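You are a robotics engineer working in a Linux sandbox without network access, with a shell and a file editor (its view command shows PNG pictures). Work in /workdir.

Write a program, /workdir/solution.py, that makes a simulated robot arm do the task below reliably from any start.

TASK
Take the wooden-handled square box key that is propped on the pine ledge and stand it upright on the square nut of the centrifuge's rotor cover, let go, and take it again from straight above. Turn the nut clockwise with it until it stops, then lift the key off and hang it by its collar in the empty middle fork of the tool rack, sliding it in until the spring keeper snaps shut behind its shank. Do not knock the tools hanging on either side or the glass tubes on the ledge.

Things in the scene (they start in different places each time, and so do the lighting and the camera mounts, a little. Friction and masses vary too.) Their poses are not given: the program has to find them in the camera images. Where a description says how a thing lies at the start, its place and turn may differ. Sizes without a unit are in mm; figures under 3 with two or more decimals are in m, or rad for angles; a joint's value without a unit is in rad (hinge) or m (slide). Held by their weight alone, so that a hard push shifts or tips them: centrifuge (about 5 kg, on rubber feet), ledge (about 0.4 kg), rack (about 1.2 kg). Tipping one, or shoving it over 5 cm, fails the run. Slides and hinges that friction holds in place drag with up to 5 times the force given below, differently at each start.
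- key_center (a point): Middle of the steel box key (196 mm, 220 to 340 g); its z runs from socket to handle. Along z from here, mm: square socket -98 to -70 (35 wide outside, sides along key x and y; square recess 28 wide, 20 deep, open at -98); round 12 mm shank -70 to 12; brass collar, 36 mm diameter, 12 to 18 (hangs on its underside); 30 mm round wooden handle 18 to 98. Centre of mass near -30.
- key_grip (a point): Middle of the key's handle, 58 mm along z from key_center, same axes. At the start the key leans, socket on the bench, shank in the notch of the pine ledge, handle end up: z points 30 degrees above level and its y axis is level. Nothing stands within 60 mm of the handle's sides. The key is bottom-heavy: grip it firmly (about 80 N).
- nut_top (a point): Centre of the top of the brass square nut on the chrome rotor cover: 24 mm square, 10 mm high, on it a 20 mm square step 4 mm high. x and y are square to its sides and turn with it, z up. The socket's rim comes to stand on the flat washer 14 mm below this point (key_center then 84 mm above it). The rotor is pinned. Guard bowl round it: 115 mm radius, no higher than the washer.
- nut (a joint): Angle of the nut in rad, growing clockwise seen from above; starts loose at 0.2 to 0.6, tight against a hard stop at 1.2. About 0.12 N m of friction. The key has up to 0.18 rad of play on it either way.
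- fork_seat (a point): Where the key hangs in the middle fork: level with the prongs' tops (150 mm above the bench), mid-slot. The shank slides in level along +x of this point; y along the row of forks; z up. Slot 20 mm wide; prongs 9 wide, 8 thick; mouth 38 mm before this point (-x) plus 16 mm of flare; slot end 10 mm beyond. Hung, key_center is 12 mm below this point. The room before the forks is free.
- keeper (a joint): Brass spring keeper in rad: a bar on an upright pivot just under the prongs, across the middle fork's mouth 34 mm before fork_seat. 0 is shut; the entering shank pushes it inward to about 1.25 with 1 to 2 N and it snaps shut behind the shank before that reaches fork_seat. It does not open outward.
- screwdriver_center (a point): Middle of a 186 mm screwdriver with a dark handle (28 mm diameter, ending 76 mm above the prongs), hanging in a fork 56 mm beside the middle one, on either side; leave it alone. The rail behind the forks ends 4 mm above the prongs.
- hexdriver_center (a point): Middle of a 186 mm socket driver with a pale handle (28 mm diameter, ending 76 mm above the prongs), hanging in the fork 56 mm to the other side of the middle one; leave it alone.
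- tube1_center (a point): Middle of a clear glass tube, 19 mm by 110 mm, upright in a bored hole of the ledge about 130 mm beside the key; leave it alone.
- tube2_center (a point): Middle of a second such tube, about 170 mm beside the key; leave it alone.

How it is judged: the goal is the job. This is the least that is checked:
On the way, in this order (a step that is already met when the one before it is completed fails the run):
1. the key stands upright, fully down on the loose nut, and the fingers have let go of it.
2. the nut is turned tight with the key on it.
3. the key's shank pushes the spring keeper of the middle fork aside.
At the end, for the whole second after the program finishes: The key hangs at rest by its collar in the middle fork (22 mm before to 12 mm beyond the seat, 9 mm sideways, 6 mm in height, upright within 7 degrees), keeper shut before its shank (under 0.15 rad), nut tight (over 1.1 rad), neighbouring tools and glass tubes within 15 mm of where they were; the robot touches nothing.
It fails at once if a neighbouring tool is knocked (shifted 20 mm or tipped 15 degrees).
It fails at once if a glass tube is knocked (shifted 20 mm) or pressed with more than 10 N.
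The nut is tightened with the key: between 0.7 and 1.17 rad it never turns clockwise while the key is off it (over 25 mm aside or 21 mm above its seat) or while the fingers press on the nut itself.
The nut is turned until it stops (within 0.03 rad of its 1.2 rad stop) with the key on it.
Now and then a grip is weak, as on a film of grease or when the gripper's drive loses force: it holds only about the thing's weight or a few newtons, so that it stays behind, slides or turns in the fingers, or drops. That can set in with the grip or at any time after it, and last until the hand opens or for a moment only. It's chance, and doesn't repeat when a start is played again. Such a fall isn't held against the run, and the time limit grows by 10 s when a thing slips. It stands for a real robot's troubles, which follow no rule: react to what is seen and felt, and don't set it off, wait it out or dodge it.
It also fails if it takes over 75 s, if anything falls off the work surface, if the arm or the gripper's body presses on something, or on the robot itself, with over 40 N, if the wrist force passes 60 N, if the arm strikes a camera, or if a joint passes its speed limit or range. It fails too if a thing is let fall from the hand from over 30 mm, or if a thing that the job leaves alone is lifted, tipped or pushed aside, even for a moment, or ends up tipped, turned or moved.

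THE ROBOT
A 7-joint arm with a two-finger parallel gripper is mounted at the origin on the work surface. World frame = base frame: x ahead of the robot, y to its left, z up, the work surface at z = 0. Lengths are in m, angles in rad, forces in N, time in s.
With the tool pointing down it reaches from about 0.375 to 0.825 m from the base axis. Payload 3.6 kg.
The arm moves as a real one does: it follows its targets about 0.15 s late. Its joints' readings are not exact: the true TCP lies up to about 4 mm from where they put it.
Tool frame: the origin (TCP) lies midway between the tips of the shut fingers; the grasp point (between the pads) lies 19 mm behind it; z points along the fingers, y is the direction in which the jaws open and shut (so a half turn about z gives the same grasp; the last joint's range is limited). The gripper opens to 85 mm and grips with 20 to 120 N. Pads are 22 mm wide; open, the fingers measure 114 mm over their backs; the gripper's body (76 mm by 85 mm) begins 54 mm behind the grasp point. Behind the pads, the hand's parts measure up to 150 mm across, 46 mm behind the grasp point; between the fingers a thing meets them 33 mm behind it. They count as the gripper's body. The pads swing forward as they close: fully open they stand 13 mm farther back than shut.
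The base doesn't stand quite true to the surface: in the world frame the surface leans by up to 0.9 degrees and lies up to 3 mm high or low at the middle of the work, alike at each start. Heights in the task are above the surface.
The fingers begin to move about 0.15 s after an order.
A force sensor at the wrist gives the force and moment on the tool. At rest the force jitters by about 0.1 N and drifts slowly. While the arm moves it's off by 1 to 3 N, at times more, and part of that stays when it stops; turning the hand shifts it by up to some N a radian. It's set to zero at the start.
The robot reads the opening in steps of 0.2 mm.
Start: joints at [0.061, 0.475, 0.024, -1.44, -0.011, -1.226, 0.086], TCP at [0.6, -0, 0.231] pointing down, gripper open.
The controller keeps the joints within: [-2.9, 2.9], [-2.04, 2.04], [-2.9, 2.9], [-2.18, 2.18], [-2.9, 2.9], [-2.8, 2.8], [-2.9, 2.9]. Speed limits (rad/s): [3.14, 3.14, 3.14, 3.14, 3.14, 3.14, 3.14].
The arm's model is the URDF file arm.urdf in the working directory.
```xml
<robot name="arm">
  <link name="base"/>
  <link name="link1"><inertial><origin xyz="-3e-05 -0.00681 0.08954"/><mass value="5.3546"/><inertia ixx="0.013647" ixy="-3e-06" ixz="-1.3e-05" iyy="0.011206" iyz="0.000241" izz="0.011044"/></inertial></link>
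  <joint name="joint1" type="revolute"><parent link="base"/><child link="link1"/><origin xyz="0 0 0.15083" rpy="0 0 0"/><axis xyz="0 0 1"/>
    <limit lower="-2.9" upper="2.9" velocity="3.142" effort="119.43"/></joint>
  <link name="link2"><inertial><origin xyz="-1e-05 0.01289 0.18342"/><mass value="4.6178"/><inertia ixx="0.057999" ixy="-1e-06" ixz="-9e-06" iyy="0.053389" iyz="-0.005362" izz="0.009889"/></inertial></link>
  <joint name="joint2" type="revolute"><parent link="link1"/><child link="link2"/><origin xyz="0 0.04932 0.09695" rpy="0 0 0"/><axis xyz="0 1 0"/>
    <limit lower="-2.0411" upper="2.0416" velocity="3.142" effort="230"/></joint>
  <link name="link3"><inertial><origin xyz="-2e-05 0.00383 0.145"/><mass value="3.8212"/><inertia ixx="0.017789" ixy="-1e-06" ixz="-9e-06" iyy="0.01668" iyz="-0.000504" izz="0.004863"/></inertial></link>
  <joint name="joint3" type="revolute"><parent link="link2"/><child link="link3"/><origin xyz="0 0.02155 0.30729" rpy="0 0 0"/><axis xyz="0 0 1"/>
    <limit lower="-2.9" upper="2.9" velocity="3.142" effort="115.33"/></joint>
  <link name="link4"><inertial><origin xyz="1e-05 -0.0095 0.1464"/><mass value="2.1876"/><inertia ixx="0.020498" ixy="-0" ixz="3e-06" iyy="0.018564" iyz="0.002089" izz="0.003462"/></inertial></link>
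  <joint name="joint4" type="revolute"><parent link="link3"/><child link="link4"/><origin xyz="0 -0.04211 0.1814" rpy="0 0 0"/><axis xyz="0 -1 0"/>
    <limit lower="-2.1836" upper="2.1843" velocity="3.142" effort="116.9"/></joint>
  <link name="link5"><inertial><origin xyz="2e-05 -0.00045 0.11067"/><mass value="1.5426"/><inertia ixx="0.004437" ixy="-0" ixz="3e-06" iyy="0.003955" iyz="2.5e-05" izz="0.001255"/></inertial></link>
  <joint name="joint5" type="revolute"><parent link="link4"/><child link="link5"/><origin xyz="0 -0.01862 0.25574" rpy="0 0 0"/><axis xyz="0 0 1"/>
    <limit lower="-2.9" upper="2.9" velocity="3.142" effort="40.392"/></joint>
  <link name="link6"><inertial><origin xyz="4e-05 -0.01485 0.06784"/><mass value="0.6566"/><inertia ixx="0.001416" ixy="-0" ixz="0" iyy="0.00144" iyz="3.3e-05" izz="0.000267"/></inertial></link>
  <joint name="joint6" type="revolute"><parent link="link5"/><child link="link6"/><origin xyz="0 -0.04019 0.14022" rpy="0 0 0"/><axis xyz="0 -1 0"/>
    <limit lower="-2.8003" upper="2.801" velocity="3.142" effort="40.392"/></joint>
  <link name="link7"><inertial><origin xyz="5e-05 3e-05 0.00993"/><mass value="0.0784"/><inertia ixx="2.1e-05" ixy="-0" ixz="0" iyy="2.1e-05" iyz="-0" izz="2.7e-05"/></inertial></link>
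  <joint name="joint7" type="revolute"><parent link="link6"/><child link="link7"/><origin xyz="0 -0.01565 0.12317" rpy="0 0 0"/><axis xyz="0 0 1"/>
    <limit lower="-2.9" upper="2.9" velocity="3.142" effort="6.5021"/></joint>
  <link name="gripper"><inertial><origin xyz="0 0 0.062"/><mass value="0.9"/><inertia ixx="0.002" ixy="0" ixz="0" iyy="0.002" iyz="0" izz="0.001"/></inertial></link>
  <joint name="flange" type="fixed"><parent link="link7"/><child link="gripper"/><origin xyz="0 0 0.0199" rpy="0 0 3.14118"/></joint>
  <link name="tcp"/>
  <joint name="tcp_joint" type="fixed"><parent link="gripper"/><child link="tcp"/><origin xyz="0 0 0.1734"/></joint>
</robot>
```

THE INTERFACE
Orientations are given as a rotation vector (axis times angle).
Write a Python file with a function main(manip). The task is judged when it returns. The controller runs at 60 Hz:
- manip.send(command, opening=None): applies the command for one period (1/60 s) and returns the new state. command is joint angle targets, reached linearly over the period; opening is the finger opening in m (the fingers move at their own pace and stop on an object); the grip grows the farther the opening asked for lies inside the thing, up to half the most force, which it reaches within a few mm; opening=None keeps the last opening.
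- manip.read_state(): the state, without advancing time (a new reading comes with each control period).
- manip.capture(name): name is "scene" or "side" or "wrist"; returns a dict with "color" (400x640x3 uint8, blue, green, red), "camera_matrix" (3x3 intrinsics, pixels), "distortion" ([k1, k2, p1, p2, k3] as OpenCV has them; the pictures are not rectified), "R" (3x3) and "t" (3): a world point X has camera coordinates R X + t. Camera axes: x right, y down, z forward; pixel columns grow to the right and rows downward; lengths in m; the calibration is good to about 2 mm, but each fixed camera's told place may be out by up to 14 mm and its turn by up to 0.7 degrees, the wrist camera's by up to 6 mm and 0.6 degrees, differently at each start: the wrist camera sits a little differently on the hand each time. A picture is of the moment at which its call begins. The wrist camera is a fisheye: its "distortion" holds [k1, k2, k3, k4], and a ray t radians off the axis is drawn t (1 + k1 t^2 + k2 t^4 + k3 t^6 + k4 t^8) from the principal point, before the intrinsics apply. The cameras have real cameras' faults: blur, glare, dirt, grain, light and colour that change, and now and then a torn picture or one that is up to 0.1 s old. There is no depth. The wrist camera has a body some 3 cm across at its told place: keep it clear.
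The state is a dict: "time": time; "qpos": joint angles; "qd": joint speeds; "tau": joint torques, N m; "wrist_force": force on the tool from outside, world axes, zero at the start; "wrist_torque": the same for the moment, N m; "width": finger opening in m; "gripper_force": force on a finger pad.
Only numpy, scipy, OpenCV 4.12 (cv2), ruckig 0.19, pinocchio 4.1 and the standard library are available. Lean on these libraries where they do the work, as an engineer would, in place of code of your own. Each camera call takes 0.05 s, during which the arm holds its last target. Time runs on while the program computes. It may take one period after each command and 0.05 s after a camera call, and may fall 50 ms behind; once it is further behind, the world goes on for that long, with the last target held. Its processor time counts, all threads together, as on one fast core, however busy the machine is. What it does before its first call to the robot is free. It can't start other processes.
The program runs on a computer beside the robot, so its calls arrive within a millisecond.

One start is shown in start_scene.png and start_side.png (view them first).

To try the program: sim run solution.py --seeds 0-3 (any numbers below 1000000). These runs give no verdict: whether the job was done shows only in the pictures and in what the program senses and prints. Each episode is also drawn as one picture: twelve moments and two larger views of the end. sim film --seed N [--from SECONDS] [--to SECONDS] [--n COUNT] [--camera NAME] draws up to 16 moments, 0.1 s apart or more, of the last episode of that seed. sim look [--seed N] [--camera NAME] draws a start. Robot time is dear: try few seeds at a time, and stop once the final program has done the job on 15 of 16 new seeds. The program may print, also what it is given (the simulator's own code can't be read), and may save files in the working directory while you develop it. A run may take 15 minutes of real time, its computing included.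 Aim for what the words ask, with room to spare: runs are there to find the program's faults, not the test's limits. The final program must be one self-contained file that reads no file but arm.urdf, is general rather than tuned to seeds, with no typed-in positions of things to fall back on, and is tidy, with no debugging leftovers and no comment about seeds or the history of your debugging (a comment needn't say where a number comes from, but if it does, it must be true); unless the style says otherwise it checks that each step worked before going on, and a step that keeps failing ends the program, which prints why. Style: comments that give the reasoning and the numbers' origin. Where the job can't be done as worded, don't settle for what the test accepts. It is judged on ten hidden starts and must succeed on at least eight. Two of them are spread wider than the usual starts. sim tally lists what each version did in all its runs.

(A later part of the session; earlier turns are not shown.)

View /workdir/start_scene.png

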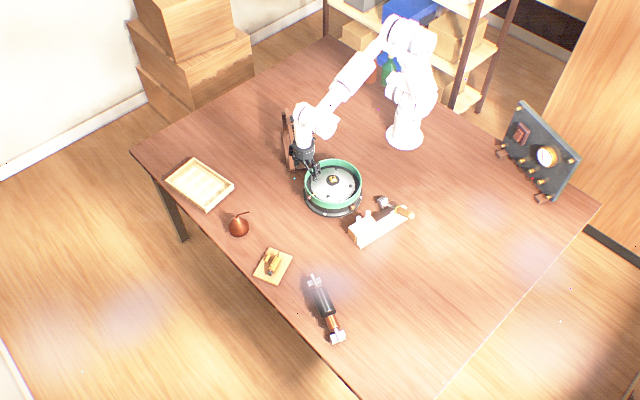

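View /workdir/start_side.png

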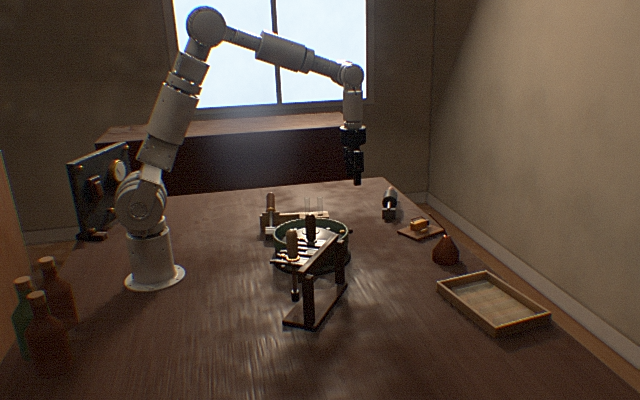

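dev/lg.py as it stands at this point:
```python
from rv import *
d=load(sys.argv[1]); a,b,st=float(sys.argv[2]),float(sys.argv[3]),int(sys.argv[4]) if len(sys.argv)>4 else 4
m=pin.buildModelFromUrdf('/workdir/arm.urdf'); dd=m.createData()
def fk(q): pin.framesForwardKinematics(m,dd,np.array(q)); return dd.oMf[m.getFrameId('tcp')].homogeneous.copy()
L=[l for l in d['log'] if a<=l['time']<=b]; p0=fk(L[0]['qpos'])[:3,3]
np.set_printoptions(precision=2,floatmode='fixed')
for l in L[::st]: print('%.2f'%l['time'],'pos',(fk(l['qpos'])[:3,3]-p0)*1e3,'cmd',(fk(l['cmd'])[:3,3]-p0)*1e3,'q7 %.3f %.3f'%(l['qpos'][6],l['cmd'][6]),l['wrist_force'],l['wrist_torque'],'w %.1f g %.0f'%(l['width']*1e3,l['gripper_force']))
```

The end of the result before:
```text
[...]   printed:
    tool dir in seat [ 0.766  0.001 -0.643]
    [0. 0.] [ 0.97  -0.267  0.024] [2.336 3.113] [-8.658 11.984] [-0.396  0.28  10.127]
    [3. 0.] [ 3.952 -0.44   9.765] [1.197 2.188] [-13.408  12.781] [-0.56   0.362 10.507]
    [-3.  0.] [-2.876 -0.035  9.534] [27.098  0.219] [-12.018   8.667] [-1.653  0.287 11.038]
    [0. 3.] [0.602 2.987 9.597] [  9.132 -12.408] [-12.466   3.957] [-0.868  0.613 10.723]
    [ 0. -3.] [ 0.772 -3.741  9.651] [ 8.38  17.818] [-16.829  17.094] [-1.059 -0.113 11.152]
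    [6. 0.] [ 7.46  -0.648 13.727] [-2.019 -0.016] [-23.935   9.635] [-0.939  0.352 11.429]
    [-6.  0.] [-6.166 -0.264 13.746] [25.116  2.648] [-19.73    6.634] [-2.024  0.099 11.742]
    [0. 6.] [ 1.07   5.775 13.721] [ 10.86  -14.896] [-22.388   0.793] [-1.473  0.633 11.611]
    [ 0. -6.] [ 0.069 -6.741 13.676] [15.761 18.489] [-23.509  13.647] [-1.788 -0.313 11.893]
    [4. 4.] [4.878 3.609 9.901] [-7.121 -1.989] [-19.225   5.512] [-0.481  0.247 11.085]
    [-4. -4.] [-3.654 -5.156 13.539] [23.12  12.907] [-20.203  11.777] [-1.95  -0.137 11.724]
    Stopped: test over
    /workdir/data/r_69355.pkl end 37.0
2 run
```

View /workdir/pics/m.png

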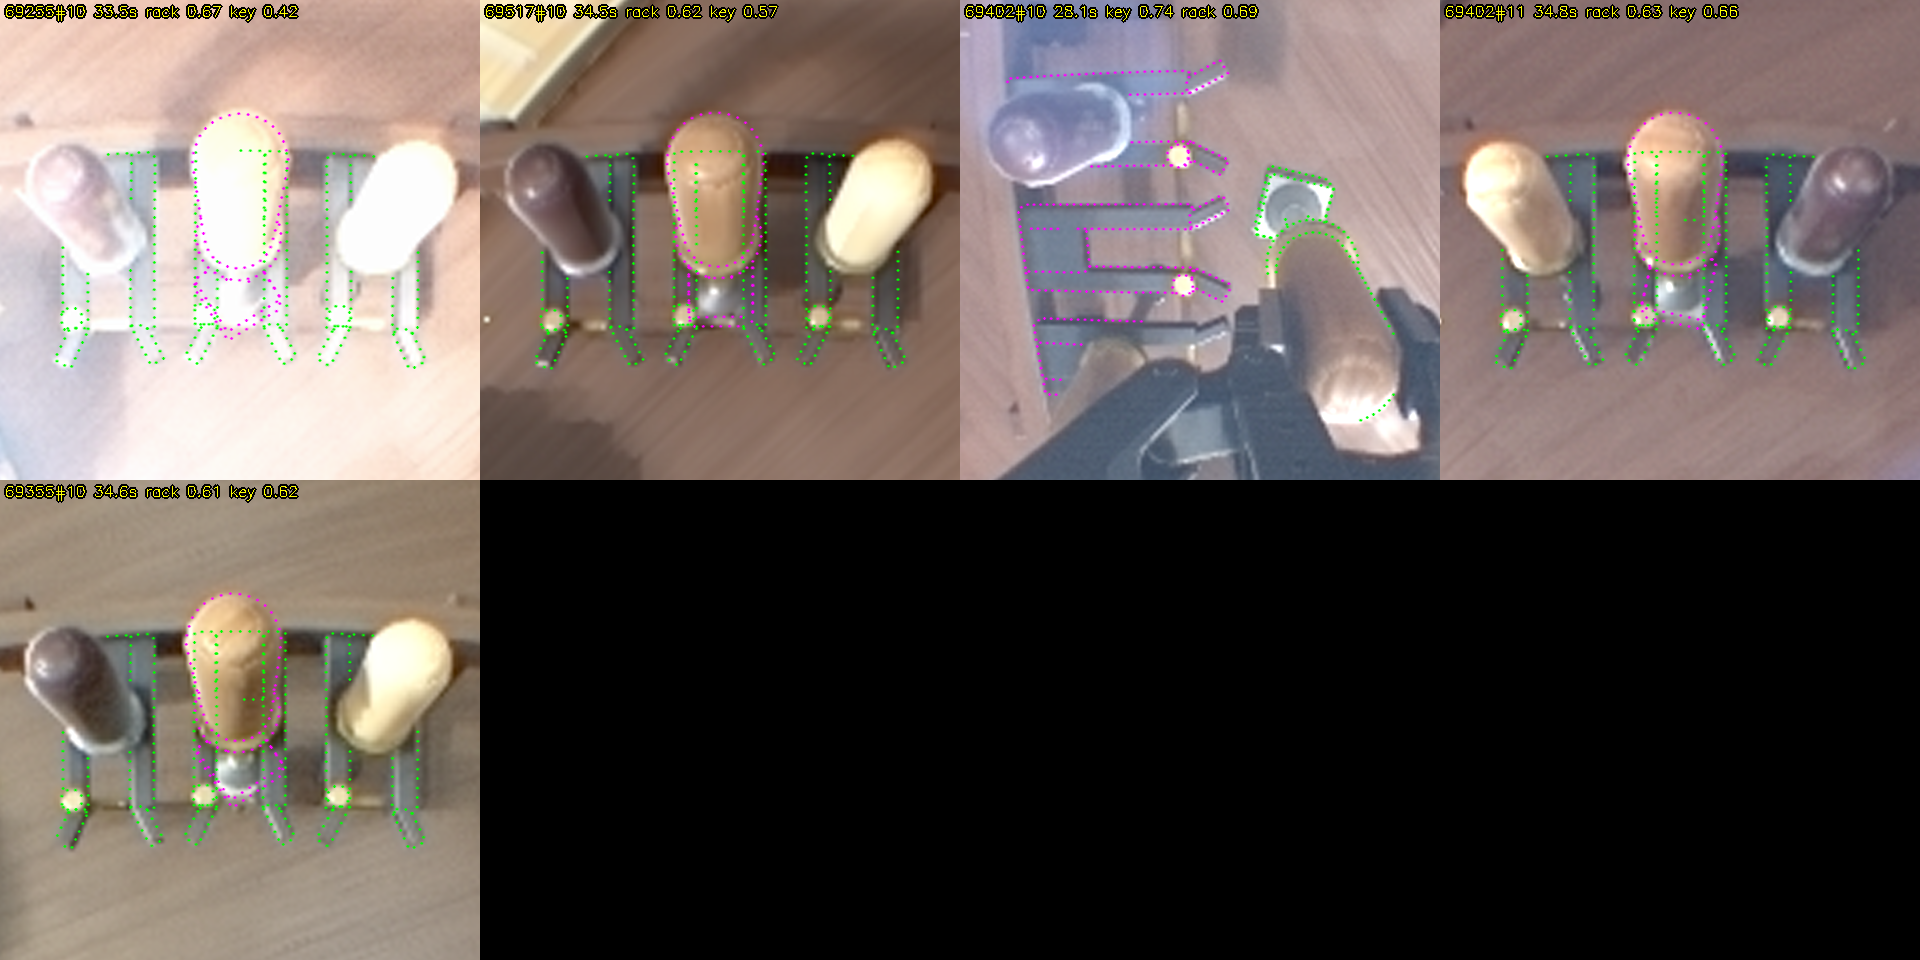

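```bash
cd /workdir; python3 dev/lg.py 69517 16.3 19.4 4 | cut -c1-150
```

```text
16.30 pos [0.00 0.00 0.00] cmd [-0.08  0.10 -1.42] q7 1.039 1.037 [-0.07 -1.62 -3.31] [-0.93  0.12  0.01] w 28.2 g 60
16.37 pos [ 0.01  0.11 -0.54] cmd [-0.08  0.10 -2.22] q7 1.038 1.036 [-0.29 -1.69 -3.47] [-0.94  0.11  0.00] w 28.2 g 60
16.43 pos [-0.03  0.14 -1.32] cmd [-0.08  0.10 -3.02] q7 1.037 1.035 [-0.56 -1.47 -3.41] [-0.93  0.11  0.01] w 28.2 g 60
16.50 pos [-0.04  0.18 -2.10] cmd [-0.08  0.10 -3.82] q7 1.036 1.034 [-0.32 -1.65 -3.67] [-0.94  0.12  0.01] w 28.2 g 60
16.57 pos [-0.06  0.18 -2.93] cmd [-0.08  0.10 -4.62] q7 1.035 1.032 [ 0.08 -1.48 -3.42] [-0.94  0.11  0.00] w 28.2 g 60
16.63 pos [-0.06  0.15 -3.74] cmd [-0.07  0.10 -5.42] q7 1.034 1.031 [-0.43 -1.47 -3.48] [-0.93  0.11  0.01] w 28.2 g 60
16.70 pos [-0.08  0.15 -4.55] cmd [-0.07  0.10 -6.22] q7 1.033 1.030 [-0.26 -1.89 -3.27] [-0.94  0.12  0.01] w 28.2 g 60
16.77 pos [-0.09  0.19 -5.28] cmd [-0.07  0.10 -7.02] q7 1.031 1.029 [ 0.04 -1.32 -1.74] [-0.66  0.07  0.00] w 28.2 g 60
16.83 pos [-0.06  0.13 -5.80] cmd [-0.07  0.10 -7.62] q7 1.031 1.028 [ 0.07 -1.71 -4.16] [-1.01  0.16  0.04] w 28.2 g 60
16.90 pos [-0.08  0.00 -6.97] cmd [-0.07  0.10 -7.62] q7 1.029 1.028 [-0.33 -1.38 -4.11] [-1.00  0.12  0.01] w 28.2 g 60
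16.97 pos [-0.14  0.04 -7.48] cmd [-0.07  0.10 -7.62] q7 1.028 1.028 [-0.14 -1.62 -3.49] [-1.00  0.12  0.01] w 28.2 g 60
17.03 pos [-0.13  0.08 -7.66] cmd [-0.07  0.10 -7.62] q7 1.028 1.028 [-0.03 -1.49 -3.48] [-1.01  0.12 -0.00] w 28.2 g 60
17.10 pos [-0.13  0.03 -7.70] cmd [-0.07  0.10 -7.62] q7 1.028 1.028 [-0.06 -1.69 -3.62] [-0.99  0.13  0.01] w 28.2 g 60
17.17 pos [-0.13  0.05 -7.71] cmd [-0.08  0.10 -5.16] q7 1.028 1.032 [-0.01 -1.58 -3.78] [-0.99  0.12  0.01] w 28.2 g 60
17.23 pos [-0.12  0.06 -7.71] cmd [-0.09  0.10  0.74] q7 1.028 1.041 [ 0.18 -1.78 -3.76] [-1.01  0.09 -0.01] w 28.2 g 60
17.30 pos [-0.94  0.41 -7.28] cmd [-0.09  0.13  1.95] q7 1.033 1.042 [-0.09 -2.46 -5.37] [-1.19  0.15  0.03] w 28.2 g 60
17.37 pos [-1.08  0.58 -4.91] cmd [0.12 1.89 0.77] q7 1.037 1.042 [ 0.25 -3.04 -4.18] [-1.11  0.10 -0.01] w 28.2 g 60
17.43 pos [-0.93  0.92 -2.87] cmd [ 0.25  3.08 -0.02] q7 1.040 1.041 [-0.13 -2.08 -3.88] [-0.97  0.08 -0.02] w 28.2 g 60
17.50 pos [-0.86  1.94 -2.07] cmd [ 0.25  3.08 -0.02] q7 1.041 1.041 [-0.08 -1.90 -4.24] [-1.02  0.11 -0.01] w 28.2 g 60
17.57 pos [-0.79  2.54 -1.50] cmd [ 0.25  3.08 -0.02] q7 1.041 1.041 [-0.41 -1.83 -3.95] [-1.09  0.14  0.01] w 28.2 g 60
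17.63 pos [-0.54  2.73 -1.14] cmd [ 0.25  3.08 -0.02] q7 1.043 1.041 [ 0.05 -1.82 -3.52] [-0.93  0.11  0.01] w 28.2 g 60
17.70 pos [-0.41  2.88 -0.87] cmd [ 0.25  3.08 -0.02] q7 1.043 1.041 [ 0.47 -1.34 -3.64] [-0.94  0.10  0.00] w 28.2 g 60
17.77 pos [-0.27  2.92 -0.65] cmd [ 0.25  3.08 -0.02] q7 1.043 1.041 [ 0.25 -1.43 -3.69] [-0.94  0.12  0.02] w 28.2 g 60
17.83 pos [-0.13  3.00 -0.43] cmd [ 0.26  3.08 -0.62] q7 1.043 1.040 [-0.21 -1.24 -3.81] [-0.94  0.12  0.01] w 28.2 g 60
17.90 pos [ 0.03  2.99 -0.42] cmd [ 0.26  3.08 -1.42] q7 1.042 1.039 [-0.36 -1.56 -3.97] [-0.94  0.11  0.01] w 28.2 g 60
17.97 pos [ 0.28  2.91 -0.49] cmd [ 0.26  3.08 -2.22] q7 1.041 1.038 [ 0.04 -1.65 -3.65] [-0.93  0.12  0.02] w 28.2 g 60
18.03 pos [ 0.58  2.81 -0.60] cmd [ 0.26  3.08 -3.02] q7 1.040 1.037 [-0.08 -1.72 -3.53] [-0.93  0.11  0.01] w 28.2 g 60
18.10 pos [ 0.91  2.68 -0.71] cmd [ 0.26  3.08 -3.82] q7 1.038 1.036 [-0.61 -1.49 -3.85] [-0.93  0.13  0.00] w 28.2 g 60
18.17 pos [ 1.24  2.55 -0.82] cmd [ 0.26  3.08 -4.62] q7 1.037 1.034 [ 0.17 -2.04 -3.71] [-0.94  0.12  0.01] w 28.2 g 60
18.23 pos [ 1.23  2.59 -1.19] cmd [ 0.27  3.08 -5.42] q7 1.036 1.033 [ 0.27 -1.81 -3.22] [-0.87  0.09 -0.01] w 28.2 g 60
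18.30 pos [ 1.15  2.87 -1.40] cmd [ 0.27  3.08 -6.22] q7 1.034 1.032 [ 0.14 -1.23 -0.04] [-0.54  0.06 -0.00] w 28.2 g 60
18.37 pos [ 1.24  3.28 -1.80] cmd [ 0.27  3.08 -6.42] q7 1.033 1.032 [-0.17 -1.35  5.35] [ 0.15 -0.01  0.00] w 28.2 g 60
18.43 pos [ 1.65  3.76 -2.04] cmd [ 0.27  3.08 -6.42] q7 1.035 1.032 [-0.05 -1.77  7.50] [ 0.26 -0.02  0.00] w 28.2 g 60
18.50 pos [ 0.93  2.73 -4.36] cmd [ 0.27  3.08 -6.42] q7 1.032 1.032 [ 0.79 -1.73 -3.58] [-1.12  0.13 -0.01] w 28.2 g 60
18.57 pos [ 0.74  2.90 -5.17] cmd [ 0.27  3.08 -6.42] q7 1.032 1.032 [-0.20 -2.25 -3.52] [-1.20  0.16  0.02] w 28.2 g 60
18.63 pos [ 0.85  3.15 -5.34] cmd [ 0.27  3.08 -5.94] q7 1.032 1.032 [ 0.07 -2.17 -0.53] [-0.78  0.09 -0.02] w 28.2 g 60
18.70 pos [ 0.85  3.14 -5.37] cmd [ 0.25  3.08 -0.69] q7 1.032 1.040 [-0.28 -1.88  0.10] [-0.65  0.06 -0.01] w 28.2 g 60
18.77 pos [ 0.50  3.17 -5.30] cmd [0.25 3.08 1.98] q7 1.032 1.044 [ 0.71 -2.53 -1.89] [-1.05 -0.10 -0.14] w 28.2 g 60
18.83 pos [-0.83  3.43 -4.95] cmd [-0.02  0.71  1.18] q7 1.038 1.042 [-0.33 -3.11 -4.24] [-1.38  0.15  0.01] w 28.2 g 60
18.90 pos [-0.90  3.21 -3.51] cmd [-0.42 -2.82 -0.00] q7 1.042 1.038 [-0.03 -2.48 -3.70] [-1.28  0.16  0.01] w 28.2 g 60
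18.97 pos [-0.78  2.02 -2.31] cmd [-0.42 -2.88 -0.02] q7 1.043 1.038 [-0.05 -0.99 -3.39] [-1.00  0.13  0.01] w 28.2 g 60
19.03 pos [-0.70  0.10 -1.51] cmd [-0.42 -2.88 -0.02] q7 1.041 1.038 [-0.10 -1.25 -3.61] [-0.94  0.10  0.01] w 28.2 g 60
19.10 pos [-0.72 -1.37 -1.21] cmd [-0.42 -2.88 -0.02] q7 1.040 1.038 [-0.29 -1.96 -3.95] [-0.99  0.12  0.01] w 28.2 g 60
19.17 pos [-0.64 -1.73 -0.94] cmd [-0.42 -2.88 -0.02] q7 1.039 1.038 [ 0.06 -1.43 -3.83] [-0.92  0.12  0.01] w 28.2 g 60
19.23 pos [-0.58 -2.11 -0.82] cmd [-0.42 -2.88 -0.02] q7 1.039 1.038 [-0.19 -1.67 -3.83] [-0.94  0.11 -0.00] w 28.2 g 60
19.30 pos [-0.55 -2.38 -0.77] cmd [-0.42 -2.88 -0.42] q7 1.038 1.037 [ 0.03 -1.41 -3.72] [-0.94  0.12  0.01] w 28.2 g 60
19.37 pos [-0.53 -2.54 -0.75] cmd [-0.42 -2.88 -1.22] q7 1.038 1.036 [-0.12 -1.46 -3.67] [-0.93  0.12  0.01] w 28.2 g 60
```

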